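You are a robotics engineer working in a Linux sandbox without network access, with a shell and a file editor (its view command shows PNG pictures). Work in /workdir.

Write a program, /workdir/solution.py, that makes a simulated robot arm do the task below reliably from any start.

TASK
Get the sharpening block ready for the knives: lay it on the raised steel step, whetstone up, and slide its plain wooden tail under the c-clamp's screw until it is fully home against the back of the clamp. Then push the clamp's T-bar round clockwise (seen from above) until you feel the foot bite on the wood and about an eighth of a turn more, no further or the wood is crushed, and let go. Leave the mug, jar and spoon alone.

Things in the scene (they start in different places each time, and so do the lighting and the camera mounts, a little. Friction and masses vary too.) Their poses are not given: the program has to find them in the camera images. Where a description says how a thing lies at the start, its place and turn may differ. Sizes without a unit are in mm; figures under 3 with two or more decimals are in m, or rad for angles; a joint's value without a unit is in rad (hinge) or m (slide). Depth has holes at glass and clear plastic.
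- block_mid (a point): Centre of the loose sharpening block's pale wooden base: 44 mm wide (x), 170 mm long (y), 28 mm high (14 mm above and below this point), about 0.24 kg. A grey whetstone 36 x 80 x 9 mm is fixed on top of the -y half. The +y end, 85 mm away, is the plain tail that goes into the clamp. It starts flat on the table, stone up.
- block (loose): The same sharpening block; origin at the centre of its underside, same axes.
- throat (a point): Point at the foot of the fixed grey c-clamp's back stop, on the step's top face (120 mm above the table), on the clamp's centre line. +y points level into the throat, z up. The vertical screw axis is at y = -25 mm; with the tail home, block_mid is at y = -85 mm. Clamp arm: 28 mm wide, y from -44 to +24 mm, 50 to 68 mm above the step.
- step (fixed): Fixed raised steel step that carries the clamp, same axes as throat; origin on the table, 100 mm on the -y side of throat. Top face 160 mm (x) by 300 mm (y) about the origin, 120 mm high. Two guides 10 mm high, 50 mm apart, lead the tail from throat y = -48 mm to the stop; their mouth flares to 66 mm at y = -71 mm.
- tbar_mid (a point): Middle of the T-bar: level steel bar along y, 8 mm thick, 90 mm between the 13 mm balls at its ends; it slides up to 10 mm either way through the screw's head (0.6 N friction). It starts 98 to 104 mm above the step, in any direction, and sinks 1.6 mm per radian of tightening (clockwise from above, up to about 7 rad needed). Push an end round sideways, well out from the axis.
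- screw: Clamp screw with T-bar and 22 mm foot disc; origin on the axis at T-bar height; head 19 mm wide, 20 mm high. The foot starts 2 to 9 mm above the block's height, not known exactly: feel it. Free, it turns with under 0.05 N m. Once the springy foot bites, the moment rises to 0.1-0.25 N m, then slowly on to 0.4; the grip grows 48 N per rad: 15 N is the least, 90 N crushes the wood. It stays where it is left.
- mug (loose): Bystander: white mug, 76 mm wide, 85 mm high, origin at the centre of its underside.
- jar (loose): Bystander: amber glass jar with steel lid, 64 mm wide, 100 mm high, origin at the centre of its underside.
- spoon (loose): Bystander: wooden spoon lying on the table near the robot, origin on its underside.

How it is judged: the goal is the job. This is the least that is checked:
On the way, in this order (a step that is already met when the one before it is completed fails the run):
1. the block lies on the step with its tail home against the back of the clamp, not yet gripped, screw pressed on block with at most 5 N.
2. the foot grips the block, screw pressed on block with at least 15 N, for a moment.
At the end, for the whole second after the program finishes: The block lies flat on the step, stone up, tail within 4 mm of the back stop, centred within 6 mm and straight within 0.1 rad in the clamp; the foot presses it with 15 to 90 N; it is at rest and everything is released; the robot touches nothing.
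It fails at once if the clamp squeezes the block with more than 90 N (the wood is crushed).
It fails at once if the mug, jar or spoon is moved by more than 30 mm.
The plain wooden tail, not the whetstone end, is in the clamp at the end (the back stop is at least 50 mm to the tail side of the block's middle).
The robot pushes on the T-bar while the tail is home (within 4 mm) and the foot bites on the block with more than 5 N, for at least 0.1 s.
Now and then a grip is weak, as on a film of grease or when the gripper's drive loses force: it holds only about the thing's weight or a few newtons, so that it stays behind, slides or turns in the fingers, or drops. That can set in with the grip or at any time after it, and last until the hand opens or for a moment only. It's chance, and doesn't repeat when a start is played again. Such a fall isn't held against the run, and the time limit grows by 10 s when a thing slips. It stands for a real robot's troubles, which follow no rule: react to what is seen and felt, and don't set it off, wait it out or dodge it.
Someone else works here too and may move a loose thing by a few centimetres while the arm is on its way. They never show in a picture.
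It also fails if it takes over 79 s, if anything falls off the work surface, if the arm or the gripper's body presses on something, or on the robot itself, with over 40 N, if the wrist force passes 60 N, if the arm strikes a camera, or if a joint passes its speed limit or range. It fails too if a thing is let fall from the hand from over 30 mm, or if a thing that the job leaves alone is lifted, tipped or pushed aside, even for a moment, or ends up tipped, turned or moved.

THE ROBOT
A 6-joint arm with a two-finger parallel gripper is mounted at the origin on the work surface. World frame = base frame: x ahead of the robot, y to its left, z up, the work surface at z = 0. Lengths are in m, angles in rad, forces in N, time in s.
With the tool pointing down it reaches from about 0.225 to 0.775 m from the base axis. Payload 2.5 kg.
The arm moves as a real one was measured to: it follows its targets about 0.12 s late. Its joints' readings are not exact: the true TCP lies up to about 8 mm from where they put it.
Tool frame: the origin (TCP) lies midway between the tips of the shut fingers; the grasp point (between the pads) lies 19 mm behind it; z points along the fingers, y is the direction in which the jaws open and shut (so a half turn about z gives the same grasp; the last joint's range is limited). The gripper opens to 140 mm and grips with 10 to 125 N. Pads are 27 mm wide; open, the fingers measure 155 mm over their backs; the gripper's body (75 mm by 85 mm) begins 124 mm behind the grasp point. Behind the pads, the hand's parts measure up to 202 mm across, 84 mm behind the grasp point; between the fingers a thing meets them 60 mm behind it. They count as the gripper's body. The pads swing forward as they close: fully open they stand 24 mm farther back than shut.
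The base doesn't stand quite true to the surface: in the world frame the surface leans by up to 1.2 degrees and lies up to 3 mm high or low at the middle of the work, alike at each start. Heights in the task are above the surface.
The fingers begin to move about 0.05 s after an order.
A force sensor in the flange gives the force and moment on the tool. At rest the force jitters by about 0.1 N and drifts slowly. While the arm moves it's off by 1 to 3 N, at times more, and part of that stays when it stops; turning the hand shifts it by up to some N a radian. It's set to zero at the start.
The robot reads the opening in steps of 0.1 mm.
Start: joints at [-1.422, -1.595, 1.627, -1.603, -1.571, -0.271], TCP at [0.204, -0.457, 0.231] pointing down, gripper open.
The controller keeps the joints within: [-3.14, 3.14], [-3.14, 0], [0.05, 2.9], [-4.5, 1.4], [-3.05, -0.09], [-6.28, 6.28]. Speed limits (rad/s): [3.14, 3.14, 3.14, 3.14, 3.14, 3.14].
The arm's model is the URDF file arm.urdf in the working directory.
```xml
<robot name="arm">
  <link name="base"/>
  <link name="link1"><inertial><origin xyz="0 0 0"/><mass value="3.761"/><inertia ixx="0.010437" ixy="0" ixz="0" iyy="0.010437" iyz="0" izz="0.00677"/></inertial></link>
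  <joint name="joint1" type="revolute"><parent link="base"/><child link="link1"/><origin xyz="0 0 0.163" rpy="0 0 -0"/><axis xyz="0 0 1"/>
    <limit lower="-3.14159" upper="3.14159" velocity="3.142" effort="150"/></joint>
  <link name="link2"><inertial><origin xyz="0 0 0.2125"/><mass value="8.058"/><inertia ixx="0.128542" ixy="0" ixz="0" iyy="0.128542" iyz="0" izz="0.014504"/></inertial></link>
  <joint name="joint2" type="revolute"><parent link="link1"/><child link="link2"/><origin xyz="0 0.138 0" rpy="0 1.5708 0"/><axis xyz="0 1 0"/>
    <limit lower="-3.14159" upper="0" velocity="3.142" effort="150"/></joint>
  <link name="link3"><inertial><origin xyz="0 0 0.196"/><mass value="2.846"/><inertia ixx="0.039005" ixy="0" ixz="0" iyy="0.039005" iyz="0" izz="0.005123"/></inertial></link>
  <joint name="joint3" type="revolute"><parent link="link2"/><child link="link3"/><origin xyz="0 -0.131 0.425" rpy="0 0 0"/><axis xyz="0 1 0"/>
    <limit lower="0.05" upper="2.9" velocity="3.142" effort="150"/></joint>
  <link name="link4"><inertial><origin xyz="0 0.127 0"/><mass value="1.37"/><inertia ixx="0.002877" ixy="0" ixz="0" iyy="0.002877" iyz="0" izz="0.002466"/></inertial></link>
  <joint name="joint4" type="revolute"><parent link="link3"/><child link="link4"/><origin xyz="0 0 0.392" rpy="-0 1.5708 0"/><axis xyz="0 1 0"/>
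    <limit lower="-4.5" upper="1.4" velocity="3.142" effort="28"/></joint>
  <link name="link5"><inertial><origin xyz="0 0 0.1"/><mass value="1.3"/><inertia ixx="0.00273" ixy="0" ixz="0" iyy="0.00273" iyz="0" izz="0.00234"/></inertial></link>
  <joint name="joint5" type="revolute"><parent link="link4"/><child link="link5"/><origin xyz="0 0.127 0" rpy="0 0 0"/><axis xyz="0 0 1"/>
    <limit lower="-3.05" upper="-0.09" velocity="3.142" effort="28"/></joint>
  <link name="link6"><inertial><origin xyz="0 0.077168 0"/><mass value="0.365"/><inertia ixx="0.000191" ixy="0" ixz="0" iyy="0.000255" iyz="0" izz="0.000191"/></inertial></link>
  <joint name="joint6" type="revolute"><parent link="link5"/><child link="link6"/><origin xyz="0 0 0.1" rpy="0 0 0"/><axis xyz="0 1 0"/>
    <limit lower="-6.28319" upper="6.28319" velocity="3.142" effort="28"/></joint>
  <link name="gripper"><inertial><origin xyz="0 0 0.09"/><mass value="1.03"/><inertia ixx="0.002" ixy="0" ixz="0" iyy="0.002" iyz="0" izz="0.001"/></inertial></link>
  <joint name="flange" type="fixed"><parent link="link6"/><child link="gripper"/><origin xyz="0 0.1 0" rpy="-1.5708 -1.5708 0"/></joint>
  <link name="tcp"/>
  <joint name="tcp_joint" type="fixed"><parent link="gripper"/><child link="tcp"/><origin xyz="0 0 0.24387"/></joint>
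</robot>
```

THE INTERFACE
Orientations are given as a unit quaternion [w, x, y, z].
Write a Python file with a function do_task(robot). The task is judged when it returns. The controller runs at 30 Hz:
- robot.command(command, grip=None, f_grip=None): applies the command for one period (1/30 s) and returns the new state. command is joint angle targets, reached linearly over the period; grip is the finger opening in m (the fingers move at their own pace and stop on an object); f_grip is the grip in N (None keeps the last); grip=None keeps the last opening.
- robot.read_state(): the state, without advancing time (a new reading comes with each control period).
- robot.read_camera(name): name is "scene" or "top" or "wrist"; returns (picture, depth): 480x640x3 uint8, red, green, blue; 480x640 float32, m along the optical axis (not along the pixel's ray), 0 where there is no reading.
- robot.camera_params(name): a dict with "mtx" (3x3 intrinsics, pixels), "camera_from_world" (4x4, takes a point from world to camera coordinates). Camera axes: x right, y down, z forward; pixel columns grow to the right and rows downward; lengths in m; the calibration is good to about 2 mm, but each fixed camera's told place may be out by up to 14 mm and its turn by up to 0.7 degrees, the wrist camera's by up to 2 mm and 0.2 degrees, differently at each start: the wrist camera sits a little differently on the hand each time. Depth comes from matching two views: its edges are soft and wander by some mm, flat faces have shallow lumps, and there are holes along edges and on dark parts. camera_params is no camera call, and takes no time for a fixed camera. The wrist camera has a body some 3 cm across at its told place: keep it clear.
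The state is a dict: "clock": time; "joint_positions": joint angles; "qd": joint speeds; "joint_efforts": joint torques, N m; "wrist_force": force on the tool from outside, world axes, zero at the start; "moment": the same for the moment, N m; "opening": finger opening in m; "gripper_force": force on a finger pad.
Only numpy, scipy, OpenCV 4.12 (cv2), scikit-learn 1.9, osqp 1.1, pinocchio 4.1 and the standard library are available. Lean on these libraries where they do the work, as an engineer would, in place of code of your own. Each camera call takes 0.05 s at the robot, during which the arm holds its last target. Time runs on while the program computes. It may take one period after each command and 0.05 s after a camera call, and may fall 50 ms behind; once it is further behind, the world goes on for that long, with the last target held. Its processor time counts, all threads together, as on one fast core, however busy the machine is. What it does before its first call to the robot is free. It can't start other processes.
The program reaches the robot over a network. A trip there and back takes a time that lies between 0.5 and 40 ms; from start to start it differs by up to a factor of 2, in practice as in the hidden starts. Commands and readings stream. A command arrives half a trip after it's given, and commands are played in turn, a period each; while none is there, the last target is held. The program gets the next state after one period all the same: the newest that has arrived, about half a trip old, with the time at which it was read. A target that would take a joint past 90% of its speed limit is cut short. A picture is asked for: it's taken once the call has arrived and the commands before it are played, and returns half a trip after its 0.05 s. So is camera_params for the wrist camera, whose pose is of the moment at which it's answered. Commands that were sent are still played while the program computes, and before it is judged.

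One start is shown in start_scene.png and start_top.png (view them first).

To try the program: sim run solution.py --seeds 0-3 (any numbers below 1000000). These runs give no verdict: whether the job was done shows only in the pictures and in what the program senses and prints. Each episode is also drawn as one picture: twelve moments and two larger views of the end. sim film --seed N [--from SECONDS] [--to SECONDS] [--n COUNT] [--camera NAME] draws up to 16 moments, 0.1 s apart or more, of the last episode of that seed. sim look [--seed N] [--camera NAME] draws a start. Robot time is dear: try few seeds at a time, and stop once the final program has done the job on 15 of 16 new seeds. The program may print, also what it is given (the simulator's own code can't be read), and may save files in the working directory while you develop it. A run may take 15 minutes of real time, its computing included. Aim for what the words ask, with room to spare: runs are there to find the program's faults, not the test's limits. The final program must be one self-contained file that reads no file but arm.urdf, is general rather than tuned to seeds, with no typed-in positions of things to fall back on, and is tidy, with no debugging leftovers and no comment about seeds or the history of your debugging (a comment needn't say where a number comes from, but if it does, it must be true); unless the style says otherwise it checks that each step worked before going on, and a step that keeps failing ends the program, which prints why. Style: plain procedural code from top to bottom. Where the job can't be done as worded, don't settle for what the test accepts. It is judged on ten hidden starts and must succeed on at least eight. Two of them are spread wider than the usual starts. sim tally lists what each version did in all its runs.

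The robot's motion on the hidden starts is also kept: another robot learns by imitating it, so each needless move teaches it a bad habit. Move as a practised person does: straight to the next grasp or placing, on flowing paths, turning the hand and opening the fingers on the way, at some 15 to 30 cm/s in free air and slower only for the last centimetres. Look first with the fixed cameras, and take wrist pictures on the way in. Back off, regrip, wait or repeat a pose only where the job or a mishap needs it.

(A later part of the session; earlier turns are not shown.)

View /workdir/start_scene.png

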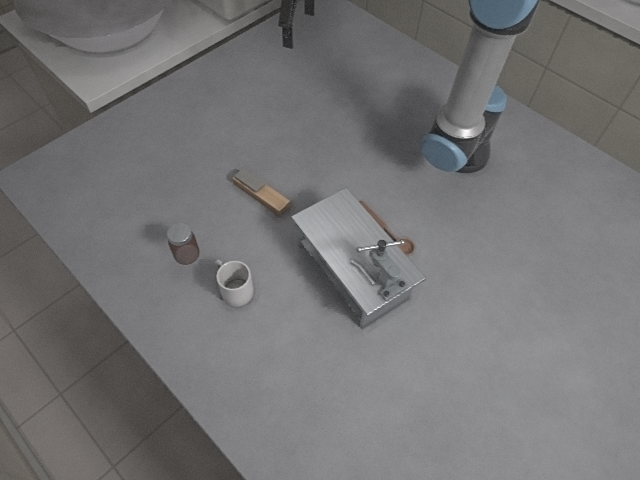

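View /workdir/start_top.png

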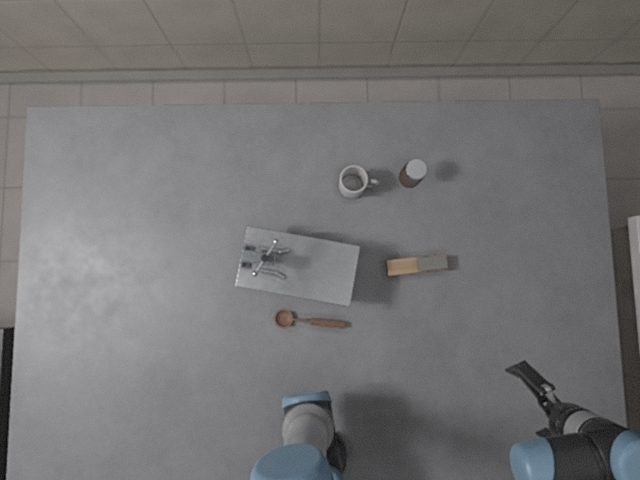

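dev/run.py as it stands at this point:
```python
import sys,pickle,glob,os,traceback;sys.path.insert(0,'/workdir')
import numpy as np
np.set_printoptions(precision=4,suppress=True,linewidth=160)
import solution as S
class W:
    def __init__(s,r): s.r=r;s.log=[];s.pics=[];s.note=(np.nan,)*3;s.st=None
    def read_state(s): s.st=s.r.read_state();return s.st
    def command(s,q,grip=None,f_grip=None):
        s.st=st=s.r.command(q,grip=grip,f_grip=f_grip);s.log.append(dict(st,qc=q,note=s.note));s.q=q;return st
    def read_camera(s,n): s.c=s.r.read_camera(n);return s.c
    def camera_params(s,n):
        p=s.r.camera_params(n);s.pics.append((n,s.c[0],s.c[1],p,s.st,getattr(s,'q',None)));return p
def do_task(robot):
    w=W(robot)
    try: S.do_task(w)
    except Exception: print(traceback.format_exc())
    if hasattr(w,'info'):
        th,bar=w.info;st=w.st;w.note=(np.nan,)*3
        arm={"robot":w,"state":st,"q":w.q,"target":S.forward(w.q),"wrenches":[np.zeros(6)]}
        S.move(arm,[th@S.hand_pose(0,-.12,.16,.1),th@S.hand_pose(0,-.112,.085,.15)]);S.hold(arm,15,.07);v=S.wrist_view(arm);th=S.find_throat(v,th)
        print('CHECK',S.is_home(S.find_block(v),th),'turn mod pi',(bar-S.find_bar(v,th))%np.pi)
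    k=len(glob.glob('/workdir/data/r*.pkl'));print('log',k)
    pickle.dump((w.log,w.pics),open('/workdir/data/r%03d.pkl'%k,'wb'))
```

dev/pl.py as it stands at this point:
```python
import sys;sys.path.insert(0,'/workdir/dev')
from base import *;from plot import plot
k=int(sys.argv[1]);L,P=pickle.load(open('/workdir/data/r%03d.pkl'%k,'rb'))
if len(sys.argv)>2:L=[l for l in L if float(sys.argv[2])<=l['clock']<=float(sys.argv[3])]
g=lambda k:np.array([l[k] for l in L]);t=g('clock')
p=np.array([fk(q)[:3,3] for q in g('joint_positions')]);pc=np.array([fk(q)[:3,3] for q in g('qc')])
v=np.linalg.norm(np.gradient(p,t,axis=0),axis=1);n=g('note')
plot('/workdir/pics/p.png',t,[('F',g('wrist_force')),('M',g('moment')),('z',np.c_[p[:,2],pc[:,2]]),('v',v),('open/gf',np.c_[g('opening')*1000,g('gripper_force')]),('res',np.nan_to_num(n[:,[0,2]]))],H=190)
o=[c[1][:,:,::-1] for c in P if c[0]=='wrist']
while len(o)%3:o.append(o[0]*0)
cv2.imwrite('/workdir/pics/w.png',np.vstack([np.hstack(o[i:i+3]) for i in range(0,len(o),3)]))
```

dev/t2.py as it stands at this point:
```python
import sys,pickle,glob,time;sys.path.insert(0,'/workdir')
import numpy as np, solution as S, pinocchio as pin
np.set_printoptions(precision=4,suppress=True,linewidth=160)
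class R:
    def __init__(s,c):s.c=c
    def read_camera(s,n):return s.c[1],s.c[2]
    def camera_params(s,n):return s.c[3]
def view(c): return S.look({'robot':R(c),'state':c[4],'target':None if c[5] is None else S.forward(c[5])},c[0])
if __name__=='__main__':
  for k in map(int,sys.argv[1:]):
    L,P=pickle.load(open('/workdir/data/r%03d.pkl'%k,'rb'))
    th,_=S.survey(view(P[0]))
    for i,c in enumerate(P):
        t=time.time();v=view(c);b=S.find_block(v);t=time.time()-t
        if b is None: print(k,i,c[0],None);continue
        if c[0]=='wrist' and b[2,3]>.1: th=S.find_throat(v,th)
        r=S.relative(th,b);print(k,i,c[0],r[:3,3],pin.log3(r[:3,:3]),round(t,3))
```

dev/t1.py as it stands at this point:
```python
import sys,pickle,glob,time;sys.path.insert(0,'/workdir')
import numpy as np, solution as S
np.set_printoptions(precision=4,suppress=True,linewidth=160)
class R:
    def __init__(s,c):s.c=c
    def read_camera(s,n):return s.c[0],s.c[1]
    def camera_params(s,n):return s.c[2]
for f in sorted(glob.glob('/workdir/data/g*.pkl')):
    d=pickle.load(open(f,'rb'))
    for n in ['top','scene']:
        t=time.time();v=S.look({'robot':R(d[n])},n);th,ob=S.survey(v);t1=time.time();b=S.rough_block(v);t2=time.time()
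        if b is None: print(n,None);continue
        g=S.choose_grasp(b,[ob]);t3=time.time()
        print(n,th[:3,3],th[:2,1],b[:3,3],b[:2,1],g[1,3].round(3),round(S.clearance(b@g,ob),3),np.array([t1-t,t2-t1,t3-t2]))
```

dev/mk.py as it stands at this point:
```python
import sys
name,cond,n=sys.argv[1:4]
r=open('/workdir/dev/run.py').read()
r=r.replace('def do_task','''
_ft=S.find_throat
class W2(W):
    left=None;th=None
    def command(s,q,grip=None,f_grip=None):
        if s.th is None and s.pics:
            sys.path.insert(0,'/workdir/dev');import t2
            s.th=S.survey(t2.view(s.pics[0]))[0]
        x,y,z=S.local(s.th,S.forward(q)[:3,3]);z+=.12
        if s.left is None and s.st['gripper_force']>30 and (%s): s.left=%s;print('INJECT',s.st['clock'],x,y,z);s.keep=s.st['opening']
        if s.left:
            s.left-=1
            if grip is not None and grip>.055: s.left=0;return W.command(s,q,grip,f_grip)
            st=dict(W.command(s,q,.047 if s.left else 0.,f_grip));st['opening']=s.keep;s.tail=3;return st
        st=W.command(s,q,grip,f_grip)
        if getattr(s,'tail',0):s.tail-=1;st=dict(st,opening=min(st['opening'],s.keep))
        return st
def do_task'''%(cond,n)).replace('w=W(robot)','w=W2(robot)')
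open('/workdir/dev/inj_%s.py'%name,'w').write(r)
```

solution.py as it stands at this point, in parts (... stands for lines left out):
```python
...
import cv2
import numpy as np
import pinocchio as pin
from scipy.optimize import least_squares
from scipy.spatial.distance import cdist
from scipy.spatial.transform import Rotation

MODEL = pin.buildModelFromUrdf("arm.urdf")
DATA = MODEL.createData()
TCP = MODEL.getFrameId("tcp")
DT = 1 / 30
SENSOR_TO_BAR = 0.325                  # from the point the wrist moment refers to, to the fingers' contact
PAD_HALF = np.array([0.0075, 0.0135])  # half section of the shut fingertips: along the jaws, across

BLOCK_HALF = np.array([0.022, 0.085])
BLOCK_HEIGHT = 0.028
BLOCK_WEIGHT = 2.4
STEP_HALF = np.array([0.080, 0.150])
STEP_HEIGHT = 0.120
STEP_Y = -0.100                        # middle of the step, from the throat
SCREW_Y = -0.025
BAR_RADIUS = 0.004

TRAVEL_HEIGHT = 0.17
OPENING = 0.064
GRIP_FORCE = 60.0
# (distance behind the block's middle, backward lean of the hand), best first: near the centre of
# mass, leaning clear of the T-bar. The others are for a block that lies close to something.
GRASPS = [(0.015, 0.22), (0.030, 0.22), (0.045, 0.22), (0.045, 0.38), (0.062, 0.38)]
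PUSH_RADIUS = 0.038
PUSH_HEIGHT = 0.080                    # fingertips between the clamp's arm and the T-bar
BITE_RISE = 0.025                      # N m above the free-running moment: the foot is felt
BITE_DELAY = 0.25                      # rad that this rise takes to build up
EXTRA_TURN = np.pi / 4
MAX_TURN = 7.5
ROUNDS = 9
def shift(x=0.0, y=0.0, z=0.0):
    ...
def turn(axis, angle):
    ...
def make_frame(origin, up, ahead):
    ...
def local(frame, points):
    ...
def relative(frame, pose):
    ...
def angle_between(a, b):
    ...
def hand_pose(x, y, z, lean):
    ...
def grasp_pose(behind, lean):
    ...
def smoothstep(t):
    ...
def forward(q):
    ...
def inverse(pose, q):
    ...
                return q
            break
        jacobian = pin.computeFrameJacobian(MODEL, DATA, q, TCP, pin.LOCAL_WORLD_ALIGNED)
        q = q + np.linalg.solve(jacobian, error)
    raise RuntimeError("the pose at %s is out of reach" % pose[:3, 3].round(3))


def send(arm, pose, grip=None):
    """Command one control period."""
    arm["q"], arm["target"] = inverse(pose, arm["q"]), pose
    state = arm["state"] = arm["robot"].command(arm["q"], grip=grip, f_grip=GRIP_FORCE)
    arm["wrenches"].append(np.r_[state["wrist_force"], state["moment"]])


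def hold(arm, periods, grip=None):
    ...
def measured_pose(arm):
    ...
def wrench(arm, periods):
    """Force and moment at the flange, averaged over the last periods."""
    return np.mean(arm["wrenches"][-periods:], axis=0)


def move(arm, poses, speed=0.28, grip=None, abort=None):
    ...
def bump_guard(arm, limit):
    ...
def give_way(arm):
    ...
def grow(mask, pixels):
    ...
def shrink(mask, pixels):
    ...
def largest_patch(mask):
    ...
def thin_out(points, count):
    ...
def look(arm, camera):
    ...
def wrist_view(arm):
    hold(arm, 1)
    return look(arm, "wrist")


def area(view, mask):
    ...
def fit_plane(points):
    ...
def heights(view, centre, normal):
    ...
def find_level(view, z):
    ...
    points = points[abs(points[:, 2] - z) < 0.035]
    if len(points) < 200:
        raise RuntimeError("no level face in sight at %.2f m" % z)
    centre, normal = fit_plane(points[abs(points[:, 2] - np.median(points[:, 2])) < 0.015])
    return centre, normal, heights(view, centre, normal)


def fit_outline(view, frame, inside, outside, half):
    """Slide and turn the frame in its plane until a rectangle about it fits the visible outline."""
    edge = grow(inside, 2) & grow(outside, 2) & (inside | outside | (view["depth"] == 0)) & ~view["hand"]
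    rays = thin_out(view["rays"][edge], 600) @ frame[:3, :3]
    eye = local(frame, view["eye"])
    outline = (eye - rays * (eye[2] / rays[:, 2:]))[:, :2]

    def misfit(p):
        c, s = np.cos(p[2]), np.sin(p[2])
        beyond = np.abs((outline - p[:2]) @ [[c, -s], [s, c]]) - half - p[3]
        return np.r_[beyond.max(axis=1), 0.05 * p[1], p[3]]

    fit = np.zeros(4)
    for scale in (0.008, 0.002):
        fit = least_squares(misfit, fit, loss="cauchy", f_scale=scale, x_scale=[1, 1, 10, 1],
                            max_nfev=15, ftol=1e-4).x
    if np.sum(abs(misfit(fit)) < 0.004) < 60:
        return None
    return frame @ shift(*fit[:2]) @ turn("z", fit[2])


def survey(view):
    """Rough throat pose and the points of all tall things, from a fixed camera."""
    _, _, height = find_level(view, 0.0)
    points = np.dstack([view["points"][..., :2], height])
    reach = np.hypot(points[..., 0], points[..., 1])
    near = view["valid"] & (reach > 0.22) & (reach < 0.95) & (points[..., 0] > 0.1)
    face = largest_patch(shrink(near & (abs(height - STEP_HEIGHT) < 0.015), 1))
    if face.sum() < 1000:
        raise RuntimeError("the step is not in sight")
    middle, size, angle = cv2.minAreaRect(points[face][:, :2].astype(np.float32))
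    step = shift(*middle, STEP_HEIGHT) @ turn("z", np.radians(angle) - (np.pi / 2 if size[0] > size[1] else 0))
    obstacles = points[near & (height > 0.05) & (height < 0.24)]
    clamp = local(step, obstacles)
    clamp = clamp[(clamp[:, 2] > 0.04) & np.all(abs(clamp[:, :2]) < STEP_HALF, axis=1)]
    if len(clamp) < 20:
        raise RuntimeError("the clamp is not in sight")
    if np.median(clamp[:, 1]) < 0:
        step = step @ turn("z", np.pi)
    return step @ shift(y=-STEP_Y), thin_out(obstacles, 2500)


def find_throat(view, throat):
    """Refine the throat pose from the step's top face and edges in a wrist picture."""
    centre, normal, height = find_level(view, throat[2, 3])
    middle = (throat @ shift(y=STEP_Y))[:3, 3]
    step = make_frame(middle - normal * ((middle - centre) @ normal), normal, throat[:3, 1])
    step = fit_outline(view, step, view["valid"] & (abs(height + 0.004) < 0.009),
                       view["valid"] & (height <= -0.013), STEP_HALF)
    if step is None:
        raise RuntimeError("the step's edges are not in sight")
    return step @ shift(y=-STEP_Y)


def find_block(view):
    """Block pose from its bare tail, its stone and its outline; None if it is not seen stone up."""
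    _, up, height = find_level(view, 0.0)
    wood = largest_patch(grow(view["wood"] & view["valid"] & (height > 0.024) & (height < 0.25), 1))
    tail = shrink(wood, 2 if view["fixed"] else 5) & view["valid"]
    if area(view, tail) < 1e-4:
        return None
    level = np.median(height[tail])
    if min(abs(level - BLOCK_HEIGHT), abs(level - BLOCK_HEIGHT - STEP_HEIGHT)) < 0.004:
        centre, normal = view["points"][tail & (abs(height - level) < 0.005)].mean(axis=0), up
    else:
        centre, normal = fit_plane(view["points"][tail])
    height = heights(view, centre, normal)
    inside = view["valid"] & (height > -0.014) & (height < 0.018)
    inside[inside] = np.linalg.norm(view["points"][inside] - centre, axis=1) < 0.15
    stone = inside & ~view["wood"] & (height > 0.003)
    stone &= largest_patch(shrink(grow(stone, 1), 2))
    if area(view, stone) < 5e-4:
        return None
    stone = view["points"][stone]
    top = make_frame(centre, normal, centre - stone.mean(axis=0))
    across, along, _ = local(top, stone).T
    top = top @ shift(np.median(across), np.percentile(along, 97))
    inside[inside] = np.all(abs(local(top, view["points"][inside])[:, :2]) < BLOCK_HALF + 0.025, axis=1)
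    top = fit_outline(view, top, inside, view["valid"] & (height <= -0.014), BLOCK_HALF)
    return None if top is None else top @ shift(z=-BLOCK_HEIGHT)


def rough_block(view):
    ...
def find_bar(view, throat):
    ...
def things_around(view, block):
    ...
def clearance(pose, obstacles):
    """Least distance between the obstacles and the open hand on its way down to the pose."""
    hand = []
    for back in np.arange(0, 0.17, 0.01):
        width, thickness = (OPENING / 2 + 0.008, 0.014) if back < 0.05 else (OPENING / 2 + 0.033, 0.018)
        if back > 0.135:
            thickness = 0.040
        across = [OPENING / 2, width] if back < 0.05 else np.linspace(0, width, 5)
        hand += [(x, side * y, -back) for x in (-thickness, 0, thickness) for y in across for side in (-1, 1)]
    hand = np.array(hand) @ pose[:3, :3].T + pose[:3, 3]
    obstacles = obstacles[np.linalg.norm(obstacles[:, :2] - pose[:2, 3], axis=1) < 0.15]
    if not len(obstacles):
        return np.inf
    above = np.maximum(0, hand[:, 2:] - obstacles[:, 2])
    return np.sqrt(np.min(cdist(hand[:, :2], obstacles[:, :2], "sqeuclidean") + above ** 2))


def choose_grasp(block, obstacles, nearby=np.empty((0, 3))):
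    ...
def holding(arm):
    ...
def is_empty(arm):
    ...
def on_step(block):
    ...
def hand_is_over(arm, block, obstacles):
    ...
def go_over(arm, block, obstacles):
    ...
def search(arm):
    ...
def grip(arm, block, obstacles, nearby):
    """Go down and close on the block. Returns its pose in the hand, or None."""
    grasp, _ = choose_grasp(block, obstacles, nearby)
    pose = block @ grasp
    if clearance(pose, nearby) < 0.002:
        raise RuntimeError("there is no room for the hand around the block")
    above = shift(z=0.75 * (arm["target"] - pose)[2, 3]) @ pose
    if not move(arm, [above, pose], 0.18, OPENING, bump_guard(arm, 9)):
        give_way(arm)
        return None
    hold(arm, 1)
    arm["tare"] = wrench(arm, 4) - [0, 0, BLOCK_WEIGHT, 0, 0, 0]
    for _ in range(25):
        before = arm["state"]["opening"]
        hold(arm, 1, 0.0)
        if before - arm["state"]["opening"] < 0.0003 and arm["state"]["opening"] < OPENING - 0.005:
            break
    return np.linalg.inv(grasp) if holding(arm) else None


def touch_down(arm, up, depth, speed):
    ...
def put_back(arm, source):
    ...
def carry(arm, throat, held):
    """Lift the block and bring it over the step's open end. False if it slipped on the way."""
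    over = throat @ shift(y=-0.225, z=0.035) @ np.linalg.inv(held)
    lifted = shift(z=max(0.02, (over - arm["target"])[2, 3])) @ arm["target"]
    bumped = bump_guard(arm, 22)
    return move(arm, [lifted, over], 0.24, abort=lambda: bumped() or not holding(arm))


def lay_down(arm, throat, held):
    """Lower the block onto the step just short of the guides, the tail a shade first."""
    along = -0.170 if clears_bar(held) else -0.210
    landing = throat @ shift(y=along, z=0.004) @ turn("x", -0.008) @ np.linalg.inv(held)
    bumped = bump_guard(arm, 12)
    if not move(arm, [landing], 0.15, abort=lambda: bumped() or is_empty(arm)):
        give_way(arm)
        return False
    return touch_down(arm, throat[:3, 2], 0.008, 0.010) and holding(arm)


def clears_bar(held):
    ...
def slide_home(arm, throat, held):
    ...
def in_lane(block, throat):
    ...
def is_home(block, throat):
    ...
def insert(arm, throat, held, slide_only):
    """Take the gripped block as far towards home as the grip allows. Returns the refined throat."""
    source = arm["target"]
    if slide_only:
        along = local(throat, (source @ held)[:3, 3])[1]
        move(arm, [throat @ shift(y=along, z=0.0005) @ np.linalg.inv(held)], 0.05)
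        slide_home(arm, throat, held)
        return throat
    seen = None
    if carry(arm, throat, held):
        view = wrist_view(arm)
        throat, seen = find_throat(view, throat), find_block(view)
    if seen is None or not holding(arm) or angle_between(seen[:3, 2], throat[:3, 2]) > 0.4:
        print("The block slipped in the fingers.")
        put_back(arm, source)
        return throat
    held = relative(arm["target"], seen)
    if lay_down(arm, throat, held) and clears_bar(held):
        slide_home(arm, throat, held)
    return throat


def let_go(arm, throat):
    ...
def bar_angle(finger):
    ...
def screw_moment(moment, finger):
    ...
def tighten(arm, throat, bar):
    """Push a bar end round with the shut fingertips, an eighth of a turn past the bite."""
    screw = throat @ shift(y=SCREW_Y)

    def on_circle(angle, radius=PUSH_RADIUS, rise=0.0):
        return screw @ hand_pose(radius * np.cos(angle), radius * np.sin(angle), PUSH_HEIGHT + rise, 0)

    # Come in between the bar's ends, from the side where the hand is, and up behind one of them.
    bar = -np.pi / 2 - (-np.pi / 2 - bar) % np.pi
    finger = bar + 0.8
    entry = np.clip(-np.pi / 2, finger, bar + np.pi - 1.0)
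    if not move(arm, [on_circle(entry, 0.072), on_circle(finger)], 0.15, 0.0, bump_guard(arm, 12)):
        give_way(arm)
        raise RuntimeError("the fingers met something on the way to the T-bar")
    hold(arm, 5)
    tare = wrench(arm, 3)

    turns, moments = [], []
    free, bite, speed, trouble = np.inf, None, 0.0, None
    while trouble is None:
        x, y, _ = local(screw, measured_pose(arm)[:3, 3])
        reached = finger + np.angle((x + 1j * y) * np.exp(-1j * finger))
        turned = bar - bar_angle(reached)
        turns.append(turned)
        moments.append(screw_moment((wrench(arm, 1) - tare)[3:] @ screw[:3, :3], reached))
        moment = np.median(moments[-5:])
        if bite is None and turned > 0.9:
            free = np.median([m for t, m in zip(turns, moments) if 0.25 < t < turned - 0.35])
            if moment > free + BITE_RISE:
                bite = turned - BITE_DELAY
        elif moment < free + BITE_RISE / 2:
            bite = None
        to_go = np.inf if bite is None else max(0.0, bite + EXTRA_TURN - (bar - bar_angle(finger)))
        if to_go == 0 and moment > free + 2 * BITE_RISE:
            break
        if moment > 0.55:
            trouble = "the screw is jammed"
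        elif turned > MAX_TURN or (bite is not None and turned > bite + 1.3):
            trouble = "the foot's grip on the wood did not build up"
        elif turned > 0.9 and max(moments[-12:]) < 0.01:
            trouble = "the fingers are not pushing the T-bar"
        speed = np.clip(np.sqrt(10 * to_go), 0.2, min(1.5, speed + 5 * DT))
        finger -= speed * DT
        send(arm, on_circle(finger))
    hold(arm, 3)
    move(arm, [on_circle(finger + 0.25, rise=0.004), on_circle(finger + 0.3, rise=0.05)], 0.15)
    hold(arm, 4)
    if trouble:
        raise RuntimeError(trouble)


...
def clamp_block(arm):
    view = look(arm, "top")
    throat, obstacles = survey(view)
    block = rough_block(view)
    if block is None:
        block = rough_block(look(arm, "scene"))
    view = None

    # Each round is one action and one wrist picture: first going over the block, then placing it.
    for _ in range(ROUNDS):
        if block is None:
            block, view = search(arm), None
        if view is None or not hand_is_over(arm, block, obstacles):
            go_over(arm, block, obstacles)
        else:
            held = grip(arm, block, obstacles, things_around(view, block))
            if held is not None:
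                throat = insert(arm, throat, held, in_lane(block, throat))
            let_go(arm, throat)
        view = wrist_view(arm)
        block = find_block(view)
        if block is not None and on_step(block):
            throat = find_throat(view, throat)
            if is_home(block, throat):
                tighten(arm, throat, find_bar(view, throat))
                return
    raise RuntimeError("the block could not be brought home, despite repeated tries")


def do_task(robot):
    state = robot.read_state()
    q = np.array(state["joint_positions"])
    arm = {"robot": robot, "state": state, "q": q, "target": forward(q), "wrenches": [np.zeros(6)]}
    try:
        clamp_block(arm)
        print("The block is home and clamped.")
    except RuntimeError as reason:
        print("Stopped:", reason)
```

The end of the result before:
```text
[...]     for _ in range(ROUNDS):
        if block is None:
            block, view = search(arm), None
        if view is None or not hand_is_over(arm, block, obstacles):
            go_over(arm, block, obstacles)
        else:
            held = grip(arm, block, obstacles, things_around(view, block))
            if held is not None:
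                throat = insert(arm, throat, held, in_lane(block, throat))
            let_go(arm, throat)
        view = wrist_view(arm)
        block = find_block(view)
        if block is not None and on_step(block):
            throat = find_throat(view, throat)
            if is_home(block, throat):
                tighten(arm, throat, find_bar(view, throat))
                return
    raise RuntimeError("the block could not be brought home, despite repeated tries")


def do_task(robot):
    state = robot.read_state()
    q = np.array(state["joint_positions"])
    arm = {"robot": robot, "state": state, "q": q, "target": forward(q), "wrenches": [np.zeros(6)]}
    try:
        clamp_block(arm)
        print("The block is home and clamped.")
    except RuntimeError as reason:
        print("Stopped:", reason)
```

```bash
cd /workdir; python3 - <<'E'
s=open('solution.py').read()
s=s.replace('GRIP_FORCE = 60.0\n','GRIP_FORCE = 28.0                      # at the centre of mass; more the farther from it\n')
s=s.replace('def send(arm, pose, grip=None):','def send(arm, pose, grip=None, force=None):').replace('f_grip=GRIP_FORCE','f_grip=force')
s=s.replace('''    for _ in range(25):
        before = arm["state"]["opening"]
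        hold(arm, 1, 0.0)
''','''    force = GRIP_FORCE + 1000 * abs(grasp[1, 3] + GRASPS[0][0])
    for _ in range(25):
        before = arm["state"]["opening"]
        send(arm, pose, 0.0, force)
''')
s=s.replace('''    if not len(obstacles):
        return np.inf
    above = np.maximum(0, hand[:, 2:] - obstacles[:, 2])
    return np.sqrt(np.min(cdist(hand[:, :2], obstacles[:, :2], "sqeuclidean") + above ** 2))
''','''    strays = 2  # depth speckles to overlook
    if len(obstacles) <= strays:
        return np.inf
    above = np.maximum(0, hand[:, 2:] - obstacles[:, 2])
    return np.sort(np.hypot(cdist(hand[:, :2], obstacles[:, :2]), above).min(axis=0))[strays]
''')
s=s.replace('''SENSOR_TO_BAR = 0.325                  # from the point the wrist moment refers to, to the fingers' contact''','''SENSOR_TO_BAR = 0.325                  # lever of a sideways force at the fingertips, in the wrist's moment''')
s=s.replace('''"""Force and moment at the flange, averaged''','''"""Wrist force and moment, averaged''')
s=s.replace('''    hold(arm, 1)
    arm["tare"] = wrench(arm, 4) - [0, 0, BLOCK_WEIGHT, 0, 0, 0]
''','''    hold(arm, 1)
    arm["tare"] = wrench(arm, 4) - [0, 0, BLOCK_WEIGHT, 0, 0, 0]  # the reading with the block hanging free
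''')
s=s.replace('''    turns, moments = [], []
''','''    # The bite shows as a lasting rise above the moment with which the screw has run so far.
    turns, moments = [], []
''')
s=s.replace('''    fit = np.zeros(4)
''','''    fit = np.zeros(4)  # x, y, turn, and how much the soft depth edges widen the outline
''')
s=s.replace('''    level = np.median(height[tail])
''','''    level = np.median(height[tail])  # at a resting height, the block is as level as the table
''')
s=s.replace('''    hold(arm, 3)
    move(arm, [on_circle(finger + 0.25''','''
    hold(arm, 3)
    move(arm, [on_circle(finger + 0.25''')
open('solution.py','w').write(s)

r=open('dev/run.py').read()
a=r.index('def do_task')
r=r[:a]+'''def do_task(robot):
    w=W(robot)
    t0,m0,h0,s0,f0=S.tighten,S.screw_moment,S.is_home,S.slide_home,S.choose_grasp
    rec=[]
    def tighten(arm,th,bar):
        w.info=(th,bar);w.bar=-np.pi/2-(-np.pi/2-bar)%np.pi;t0(arm,th,bar)
    def sm(m,f):
        v=m0(m,f);rec.append((w.bar-S.bar_angle(f),v));w.note=(v,-rec[-1][0],0);return v
    def ih(b,th):
        r=S.relative(th,b);print('block',r[:3,3],round(r[0,1],3));return h0(b,th)
    def sh(arm,th,held):
        s0(arm,th,held);print('slid to',S.relative(th,arm['target']@held)[:3,3],'grasp y',np.linalg.inv(held)[1,3].round(4),'open',w.st['opening'],'t',w.st['clock'])
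    S.tighten,S.screw_moment,S.is_home,S.slide_home=tighten,sm,ih,sh
    try: S.do_task(w)
    except Exception: print(traceback.format_exc())
    if hasattr(w,'info'):
        th,bar=w.info;st=w.st;w.note=(np.nan,)*3;print('done at',st['clock'])
        arm={"robot":w,"state":st,"q":w.q,"target":S.forward(w.q),"wrenches":[np.zeros(6)]}
        S.move(arm,[th@S.hand_pose(0,-.12,.16,.1),th@S.hand_pose(0,-.112,.085,.15)]);S.hold(arm,15,.07);v=S.wrist_view(arm);th=S.find_throat(v,th)
        t,m=np.array(rec).T;k=t>.3;t,m=t[k],m[k];seen=(bar-S.find_bar(v,th))%np.pi;seen+=np.pi*np.round((t[-1]-seen)/np.pi)
        best=min((np.abs(m-np.c_[np.ones(len(t)),np.maximum(0,t-o)]@np.linalg.lstsq(np.c_[np.ones(len(t)),np.maximum(0,t-o)],m,rcond=None)[0]).sum(),o) for o in np.arange(.8,t[-1]-.1,.02))[1]
        print('CHECK home',S.is_home(S.find_block(v),th),'turn seen %.2f ramp onset %.2f extra %.2f -> %.0f N'%(seen,best,seen-best,48*(seen-best)))
    k=len(glob.glob('/workdir/data/r*.pkl'));print('log',k)
    pickle.dump((w.log,w.pics),open('/workdir/data/r%03d.pkl'%k,'wb'))
'''
open('dev/run.py','w').write(r)
E
sim run dev/run.py --seeds 100-105 | grep -v drawn
```

```text
seed 100: ran (17.84 s, 0.05 s of it while the program computed)
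  peaks (forces smoothed over 0.04 s; joint_speed as a share of its limit): {'wrist_N': 12.71, 'joint_speed': 0.46}
  printed:
    slid to [-0.0001 -0.0866 -0.0011] grasp y -0.0128 open 0.042614 t 9.65
    block [ 0.0005 -0.0836 -0.0004] 0.003
    The block is home and clamped.
    done at 14.8667
    block [ 0.0006 -0.0835 -0.0003] 0.006
    CHECK home True turn seen 2.08 ramp onset 1.26 extra 0.82 -> 39 N
    log 19
seed 101: ran (19.4 s, 0.17 s of it while the program computed)
  peaks (forces smoothed over 0.04 s; joint_speed as a share of its limit): {'wrist_N': 10.69, 'joint_speed': 0.42}
  printed:
    slid to [-0.0001 -0.0849 -0.0009] grasp y -0.0132 open 0.042757 t 9.7333
    block [ 0.0019 -0.084  -0.0002] 0.007
    The block is home and clamped.
    done at 16.4833
    block [ 0.0025 -0.083  -0.0002] 0.006
    CHECK home True turn seen 4.37 ramp onset 3.56 extra 0.81 -> 39 N
    log 20
seed 102: ran (18.77 s, 0.12 s of it while the program computed)
  peaks (forces smoothed over 0.04 s; joint_speed as a share of its limit): {'wrist_N': 15.02, 'joint_speed': 0.41}; upsets: ['block was moved 26 mm at 1.7 s']
  printed:
    slid to [-0.0001 -0.0867 -0.0008] grasp y -0.0127 open 0.042757 t 9.4583
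    block [ 0.0005 -0.0836 -0.0002] -0.005
    The block is home and clamped.
    done at 15.9
    block [-0.     -0.0838 -0.0002] -0.004
    CHECK home True turn seen 3.33 ramp onset 2.54 extra 0.79 -> 38 N
    log 18
seed 103: ran (24.95 s, 0.17 s of it while the program computed)
  peaks (forces smoothed over 0.04 s; joint_speed as a share of its limit): {'wrist_N': 9.88, 'joint_speed': 0.49}; upsets: ['block was moved 18 mm at 1.1 s']
  printed:
    slid to [-0.0001 -0.0791 -0.0006] grasp y -0.0121 open 0.042757 t 10.1917
    block [ 0.0016 -0.106  -0.0002] -0.005
    slid to [ 0.     -0.0828  0.0001] grasp y -0.0128 open 0.042614 t 14.55
    block [ 0.0021 -0.0832 -0.0002] -0.006
    The block is home and clamped.
    done at 22.0667
    block [ 0.0018 -0.084  -0.0004] -0.002
    CHECK home True turn seen 5.71 ramp onset 4.98 extra 0.73 -> 35 N
    log 21
seed 104: ran (19.2 s, 0.11 s of it while the program computed)
  peaks (forces smoothed over 0.04 s; joint_speed as a share of its limit): {'wrist_N': 11.33, 'joint_speed': 0.38}
  printed:
    slid to [-0.     -0.0859 -0.0008] grasp y -0.0132 open 0.042614 t 9.475
    block [ 0.0005 -0.083  -0.0002] 0.001
    The block is home and clamped.
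    done at 16.3
    block [ 0.0006 -0.0843 -0.0002] 0.009
    CHECK home True turn seen 4.34 ramp onset 3.48 extra 0.86 -> 41 N
    log 22
seed 105: ran (23.61 s, 0.07 s of it while the program computed)
  peaks (forces smoothed over 0.04 s; joint_speed as a share of its limit): {'wrist_N': 10.31, 'joint_speed': 0.44}; upsets: ['block was moved 29 mm at 1.8 s']
  printed:
    slid to [-0.0001 -0.0791 -0.0007] grasp y -0.0126 open 0.042757 t 10.1417
    block [ 0.0009 -0.1133 -0.0002] 0.004
    slid to [ 0.0001 -0.0838  0.0001] grasp y -0.0128 open 0.042614 t 14.3833
    block [ 0.0025 -0.0839 -0.0002] -0.002
    The block is home and clamped.
    done at 20.6583
    block [ 0.0025 -0.0843 -0.0001] -0.003
    CHECK home True turn seen 3.41 ramp onset 2.56 extra 0.85 -> 41 N
    log 23
6 run
```

```bash
cd /workdir/dev; python3 pl.py 21 3 15; cp ../pics/p.png ../pics/p1.png; python3 pl.py 23 3 15
```

View /workdir/pics/p1.png

View /workdir/pics/p.png

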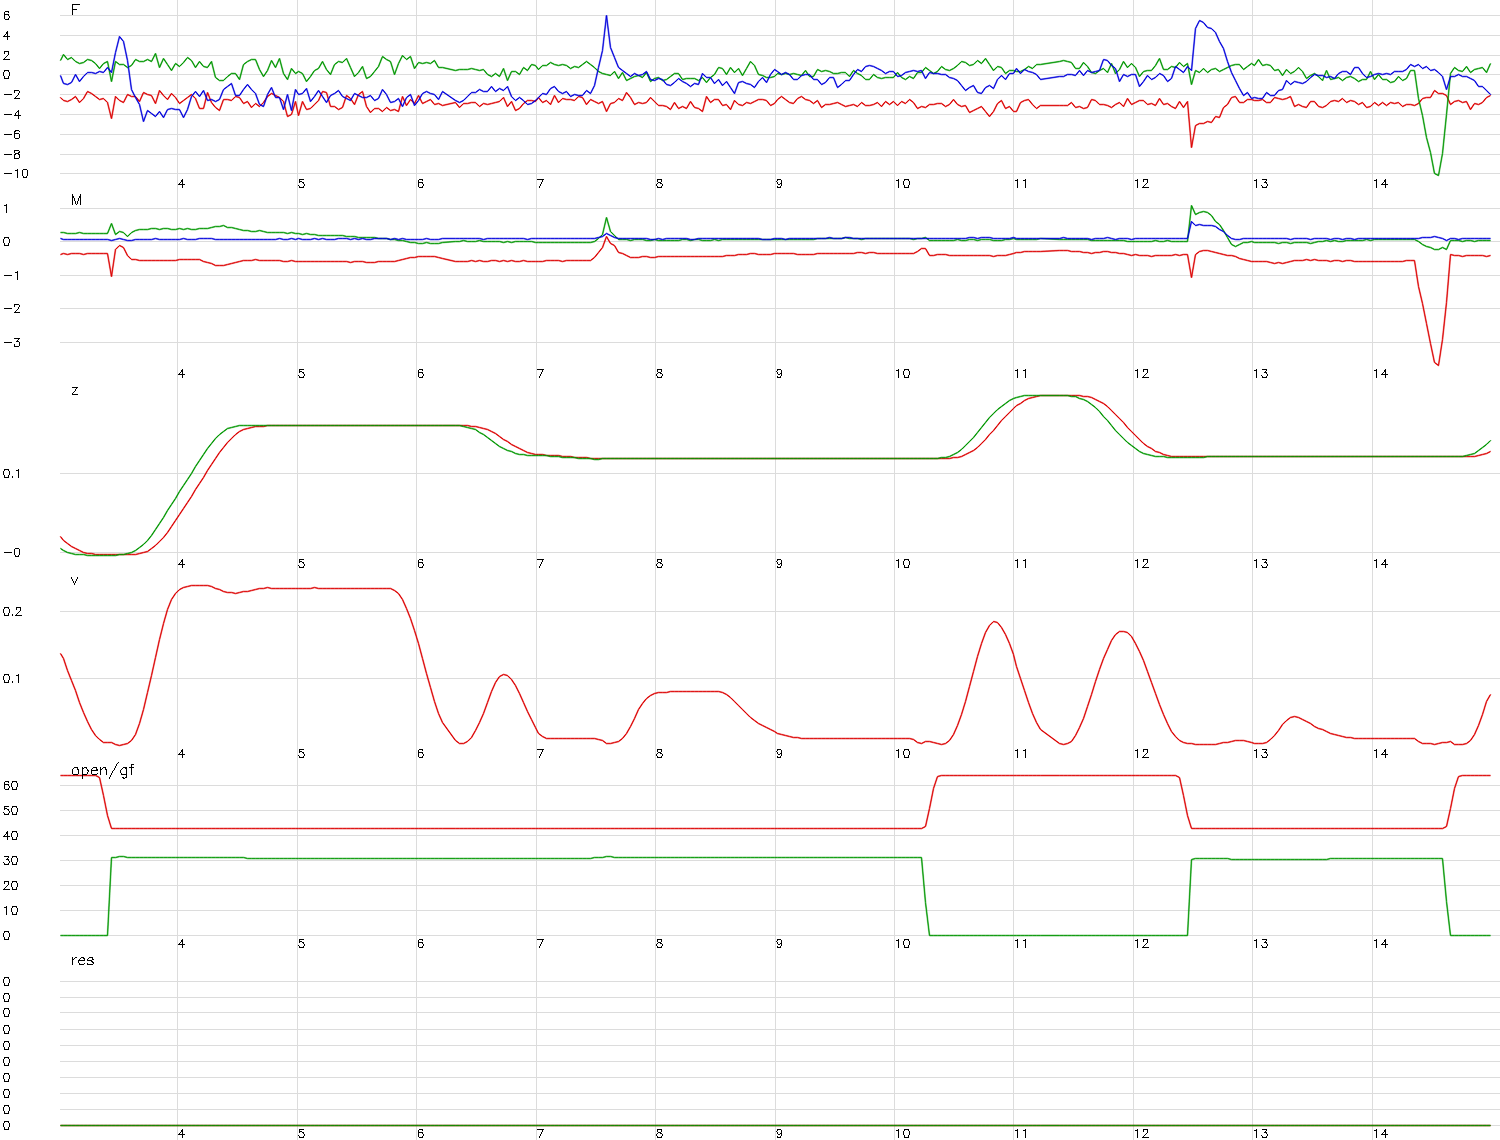

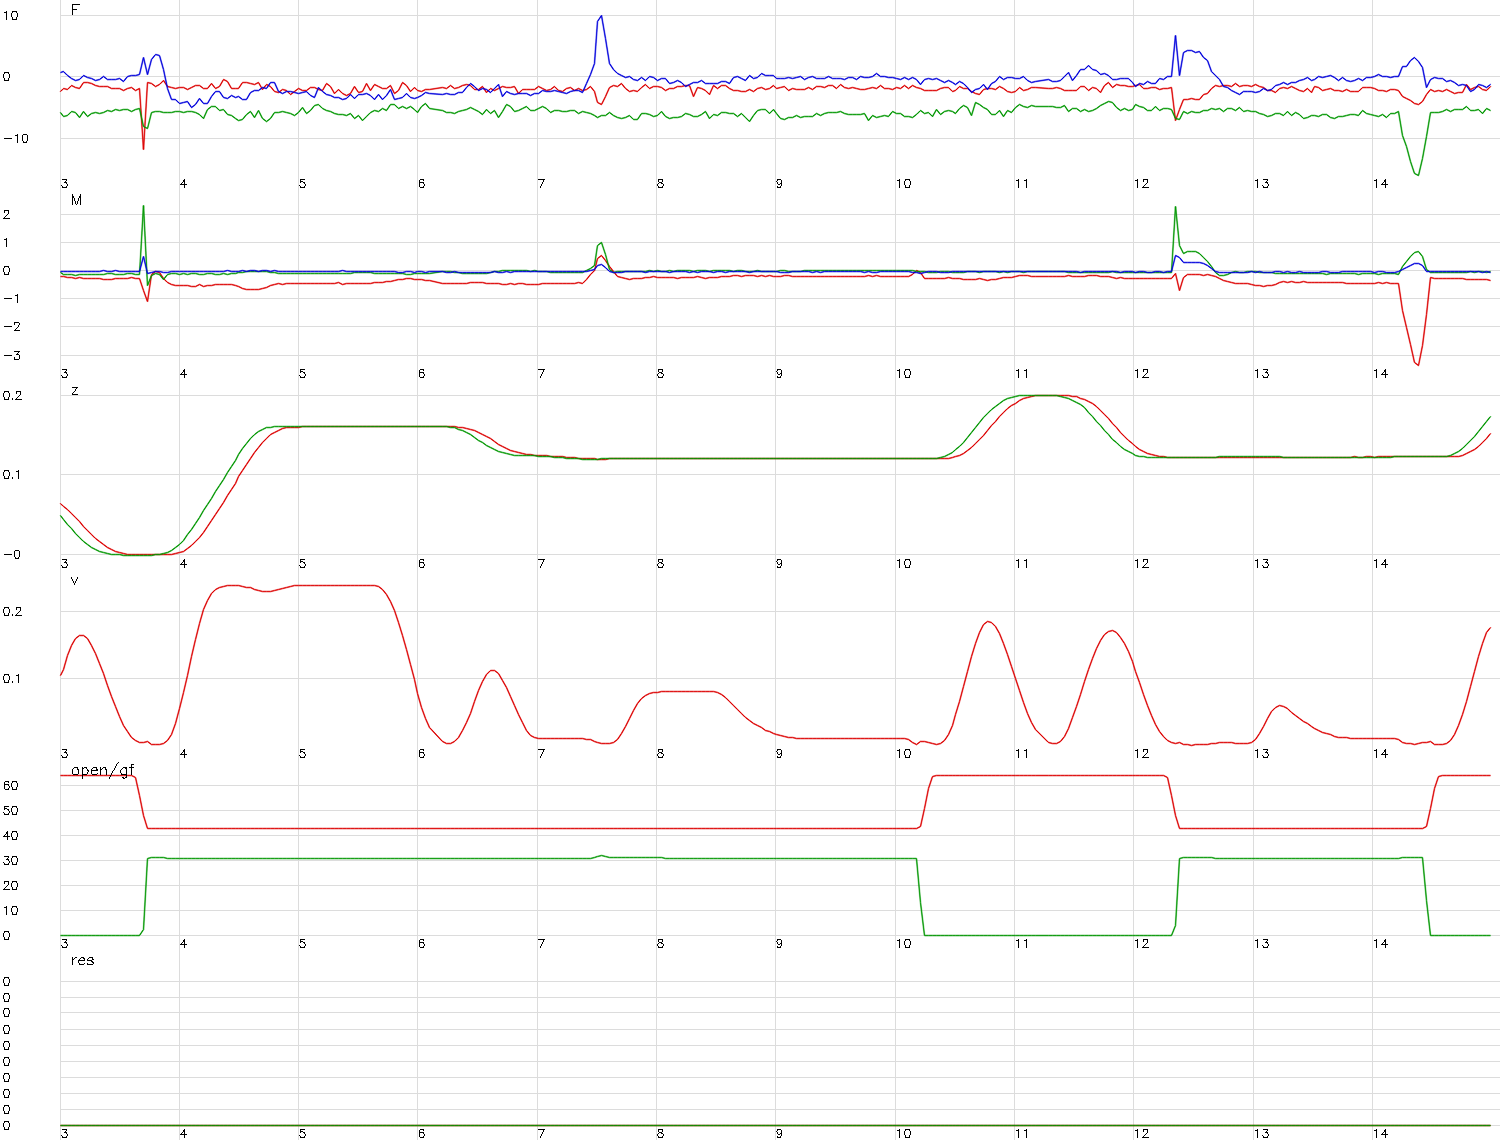

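```bash
cd /workdir/dev; cat > t5.py <<'E'
from t2 import *
import cv2,os
o=[]
for k in range(0,len(glob.glob('/workdir/data/r*.pkl'))):
    L,P=pickle.load(open('/workdir/data/r%03d.pkl'%k,'rb'))
    if len(P)<4: continue
    t0,_=S.survey(view(P[0]));V=[view(c) for c in P[1:] if c[0]=='wrist'];B=[S.find_block(v) for v in V]
    st=[i for i,b in enumerate(B) if b is not None and b[2,3]>.14]
    if not st: continue
    t1=S.find_throat(V[st[0]],t0);t2=S.find_throat(V[-1],t0);t2=S.find_throat(V[-1],t2)
    print(k,'rough',S.relative(t2,t0)[:2,3],'staging',S.relative(t2,t1)[:3,3],S.relative(t2,t1)[0,1].round(4))
    if k in(21,23,19):o.append(P[2][1][:,:,::-1])
cv2.imwrite('/workdir/pics/w.png',np.hstack(o))
E
cp ../arm.urdf .; python3 t5.py
```

View /workdir/pics/w.png

```text
0 rough [-0.      0.0179] staging [0.0006 0.0006 0.0001] -0.0016
1 rough [-0.      0.0176] staging [0.0006 0.0005 0.0001] -0.0018
2 rough [0.0092 0.0062] staging [ 0.0006  0.0009 -0.0001] -0.0024
3 rough [ 0.0059 -0.0048] staging [-0.0006  0.0013  0.0007] -0.0061
4 rough [-0.0021 -0.003 ] staging [-0.0009  0.0013  0.0005] -0.0022
5 rough [-0.0028  0.0026] staging [-0.0008  0.001   0.0004] -0.001
6 rough [ 0.0029 -0.0128] staging [0.0005 0.0011 0.0019] -0.0
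7 rough [0.0018 0.0072] staging [0.0001 0.0007 0.0004] 0.0043
8 rough [ 0.0068 -0.009 ] staging [0.0003 0.0005 0.0004] -0.0004
9 rough [ 0.0032 -0.0003] staging [-0.0001  0.0003  0.0002] 0.0015
10 rough [0.011  0.0041] staging [ 0.0009 -0.0002  0.001 ] -0.001
11 rough [0.0085 0.0043] staging [-0.0001  0.001   0.0005] 0.0036
12 rough [-0.0152  0.0004] staging [-0.0008  0.0014  0.0002] -0.0007
14 rough [ 0.0032 -0.0127] staging [0.0003 0.0012 0.0008] -0.0004
15 rough [-0.002  -0.0031] staging [-0.0002  0.0016 -0.001 ] 0.0038
16 rough [ 0.0033 -0.0001] staging [0.0009 0.0006 0.0001] 0.0066
18 rough [0.0146 0.0054] staging [-0.0006  0.0019  0.0009] 0.0003
19 rough [ 0.004  -0.0169] staging [-0.0004  0.0012  0.0007] -0.0009
20 rough [ 0.001 -0.003] staging [0.0009 0.0005 0.0004] 0.0025
21 rough [0.0091 0.0182] staging [ 0.0004 -0.0302  0.0004] -0.0027
22 rough [-0.0108  0.0026] staging [-0.0001  0.0006  0.0004] 0.0051
23 rough [0.0167 0.0174] staging [-0.0004 -0.0366  0.0006] -0.0007
```

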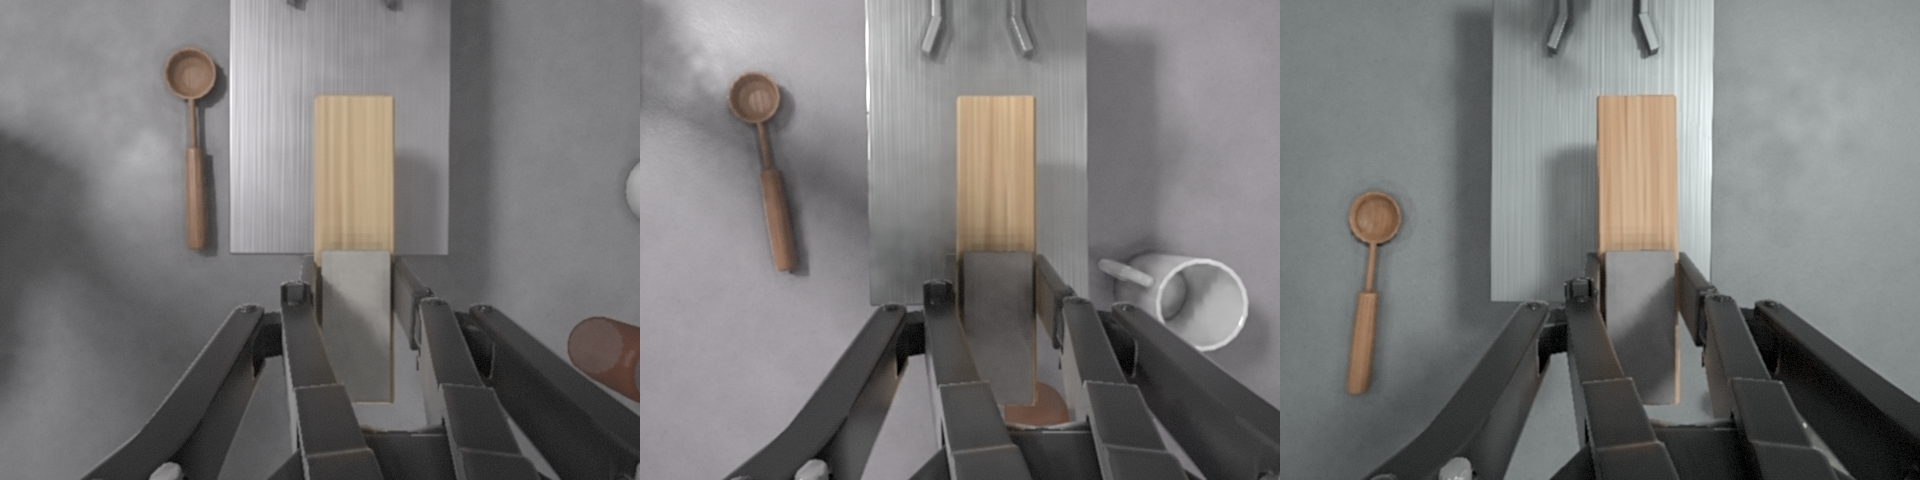

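```bash
cd /workdir; python3 - <<'E'
s=open('solution.py').read()
a=s.index('def fit_outline');b=s.index('def survey')
s=s[:a]+'''def fit_outline(view, frame, inside, outside, half):
    """Turn and slide the frame in its plane until a rectangle about it fits the visible outline.

    None unless enough of the sides and of an end are seen.
    """
    edge = grow(inside, 2) & grow(outside, 2) & (inside | outside | (view["depth"] == 0)) & ~view["hand"]
    rays = thin_out(view["rays"][edge], 600) @ frame[:3, :3]
    eye = local(frame, view["eye"])
    outline = (eye - rays * (eye[2] / rays[:, 2:]))[:, :2]

    def beyond(p):  # p: x, y, turn, and how much the soft depth edges widen the outline
        c, s = np.cos(p[2]), np.sin(p[2])
        return np.abs(outline @ [[c, -s], [s, c]] - p[:2]) - half - p[3]

    def misfit(p):
        return np.r_[beyond(p).max(axis=1), 0.05 * p[1], p[3]]

    def refine(p, scale):
        return least_squares(misfit, p, loss="cauchy", f_scale=scale, x_scale=[1, 1, 10, 1], max_nfev=15, ftol=1e-4).x

    x, _, angle, widening = refine(np.zeros(4), 0.008)
    starts = [np.array([x, y, angle, widening]) for y in np.arange(-0.045, 0.046, 0.003)]
    fit = refine(min(starts, key=lambda p: np.minimum(abs(misfit(p)), 0.004).sum()), 0.002)
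    off = beyond(fit)
    sides, ends = np.bincount(off[abs(off.max(axis=1)) < 0.004].argmax(axis=1), minlength=2)
    if sides < 50 or ends < 15:
        return None
    return frame @ turn("z", fit[2]) @ shift(*fit[:2])


'''+s[b:]
s=s.replace('''"""Refine the throat pose from the step's top face and edges in a wrist picture."""''','''"""The throat pose refined from the step's face and edges in a wrist picture, or None."""''')
s=s.replace('''    if step is None:
        raise RuntimeError("the step's edges are not in sight")
    return step @ shift(y=-STEP_Y)


def find_block''','''    return None if step is None else step @ shift(y=-STEP_Y)


def find_block''')
s=s.replace('shift(y=-0.225, z=0.035)','shift(y=-0.238, z=0.035)')
s=s.replace('''        view = wrist_view(arm)
        throat, seen = find_throat(view, throat), find_block(view)
''','''        view, throat = sight_step(arm, throat)
        seen = find_block(view)
''')
s=s.replace('''def lay_down(''','''def sight_step(arm, throat):
    """A wrist picture and the throat pose from it, drawing back if the hand hides the step's end."""
    for attempt in range(3):
        if attempt:
            move(arm, [shift(*(-0.025 * throat[:3, 1])) @ arm["target"]], 0.15)
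        view = wrist_view(arm)
        found = find_throat(view, throat)
        if found is not None:
            return view, found
    raise RuntimeError("the step's edges are not in sight")


def lay_down(''')
s=s.replace('''            throat = find_throat(view, throat)
            if is_home(block, throat):
''','''            found = find_throat(view, throat)
            throat = throat if found is None else found
            if found is not None and is_home(block, throat):
''')
open('solution.py','w').write(s)
E
cd dev; sed -i 's/^    print(k,.rough/    if t1 is None: print(k,None);continue\n&/' t5.py; python3 t5.py
cat > t6.py <<'E'
from t2 import *
import numpy as np
bc=np.bincount;last=[None]
def f(*a,**k): last[0]=bc(*a,**k);return last[0]
np.bincount=f
for k in range(len(glob.glob('/workdir/data/r*.pkl'))):
    L,P=pickle.load(open('/workdir/data/r%03d.pkl'%k,'rb'));o=[]
    for c in P[:6]:
        last[0]=None;b=S.find_block(view(c));o.append('%s%s%s'%(c[0][0],'!' if b is None else '',last[0]))
    print(k,*o)
E
python3 t6.py; cd ..; python3 dev/t1.py | cut -c1-90 | grep top
```

```text
0 None
1 None
2 rough [0.0092 0.0062] staging [ 0.0006  0.001  -0.0001] -0.0025
3 rough [ 0.0059 -0.0048] staging [-0.0006  0.0013  0.0007] -0.0061
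4 rough [-0.0021 -0.003 ] staging [-0.0009  0.0013  0.0005] -0.0022
5 rough [-0.0028  0.0026] staging [-0.0008  0.001   0.0004] -0.001
6 rough [ 0.0029 -0.0128] staging [0.0005 0.0011 0.0019] -0.0
7 rough [0.0018 0.0072] staging [0.0001 0.0007 0.0004] 0.0043
8 rough [ 0.0068 -0.009 ] staging [0.0003 0.0005 0.0004] -0.0004
9 rough [ 0.0032 -0.0003] staging [-0.0001  0.0003  0.0002] 0.0015
10 rough [0.011  0.0041] staging [ 0.0009 -0.0002  0.001 ] -0.001
11 rough [0.0085 0.0043] staging [-0.0001  0.001   0.0005] 0.0032
12 rough [-0.0152  0.0004] staging [-0.0008  0.0014  0.0002] -0.0007
14 rough [ 0.0032 -0.0127] staging [0.0003 0.0012 0.0008] -0.0004
15 rough [-0.002  -0.0031] staging [-0.0002  0.0016 -0.001 ] 0.0038
16 rough [ 0.0033 -0.0001] staging [0.0009 0.0006 0.0001] 0.0066
18 rough [0.0146 0.0054] staging [-0.0006  0.0019  0.0009] 0.0003
19 rough [ 0.004  -0.0169] staging [-0.0004  0.0012  0.0007] -0.0009
20 rough [ 0.001 -0.003] staging [0.0009 0.0005 0.0004] 0.0025
21 None
22 rough [-0.0108  0.0026] staging [-0.0001  0.0006  0.0004] 0.0051
23 rough [0.0167 0.0174] staging [-0.0003  0.0004  0.0007] 0.0003
0 t[340  93] w[502 125] w[497 138] w[489  81]
1 t[340  93] w[502 125] w[494 128] w[505  84]
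2 t[369  99] w[513 117] w[502 144] w[390  59]
3 t[334  86] w[505 124] w[472 139] w[483  84] w[516  81]
4 t[339  91] w[525 138] w[689 175] w[400  60] w[505  88]
5 t[331  83] w[518 131] w[671 176] w[495  88] w[401  58]
6 t[334  92] w[473 127] w[468 148] w[522  86] w[512  93] t!None
7 t[308  75] w[522 117] w[476 167] w[494  73] w[478  72]
8 t[315  81] w[509 131] w[496 144] w[501  85] w[508  93]
9 t[339  90] w[513 123] w[515 146] w[491  87] w[506  89]
10 t[325  84] w[606 159] w[561 178] w[500  87] w[485  87]
11 t[338  78] w[521 123] w[642 158] w[702 179] w[517  89] w[514  89]
12 t[324  83] w[519 126] w[644 193] w[470 146] w[514  83] w[509  93]
13 t[339  91] w[521 131] w[837 302] w[641 129]
14 t[334  92] w[475 135] w[686 212] w[445  79] w[524  97] w[491  73]
15 t[339  91] w[507 128] w!None w[678 211] w[464 121] w[589 249]
16 t[339  90] w[505 123] w!None w!None t!None s[383  68]
17 t[308  75] w[522 117] w[561 123] w[602 110] w[482  87] w[482  72]
18 t[331  88] w[568  82] w[685 213] w[496  89] w[518  92]
19 t[340  85] w[517 125] w[497 142] w[504  93] w[401  61]
20 t[340  87] w[527 132] w[657 207] w[400  76] w[476  92]
21 t[343  95] w[630 118] w[668 158] w[487  87] w[482  84] w[492  86]
22 t[327  90] w[515 128] w[494 134] w[492 103] w[502  87]
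23 t[335  89] w[542 133] w[681 185] w[505  94] w[499  86] w[488  86]
Traceback (most recent call last):
  File "/workdir/dev/t1.py", line 13, in <module>
    g=S.choose_grasp(b,[ob]);t3=time.time()
  File "/workdir/solution.py", line 392, in choose_grasp
    obstacles = obstacles[obstacles[:, 2] > block[2, 3] + 0.03]
                          ~~~~~~~~~^^^^^^
TypeError: list indices must be integers or slices, not tuple
```

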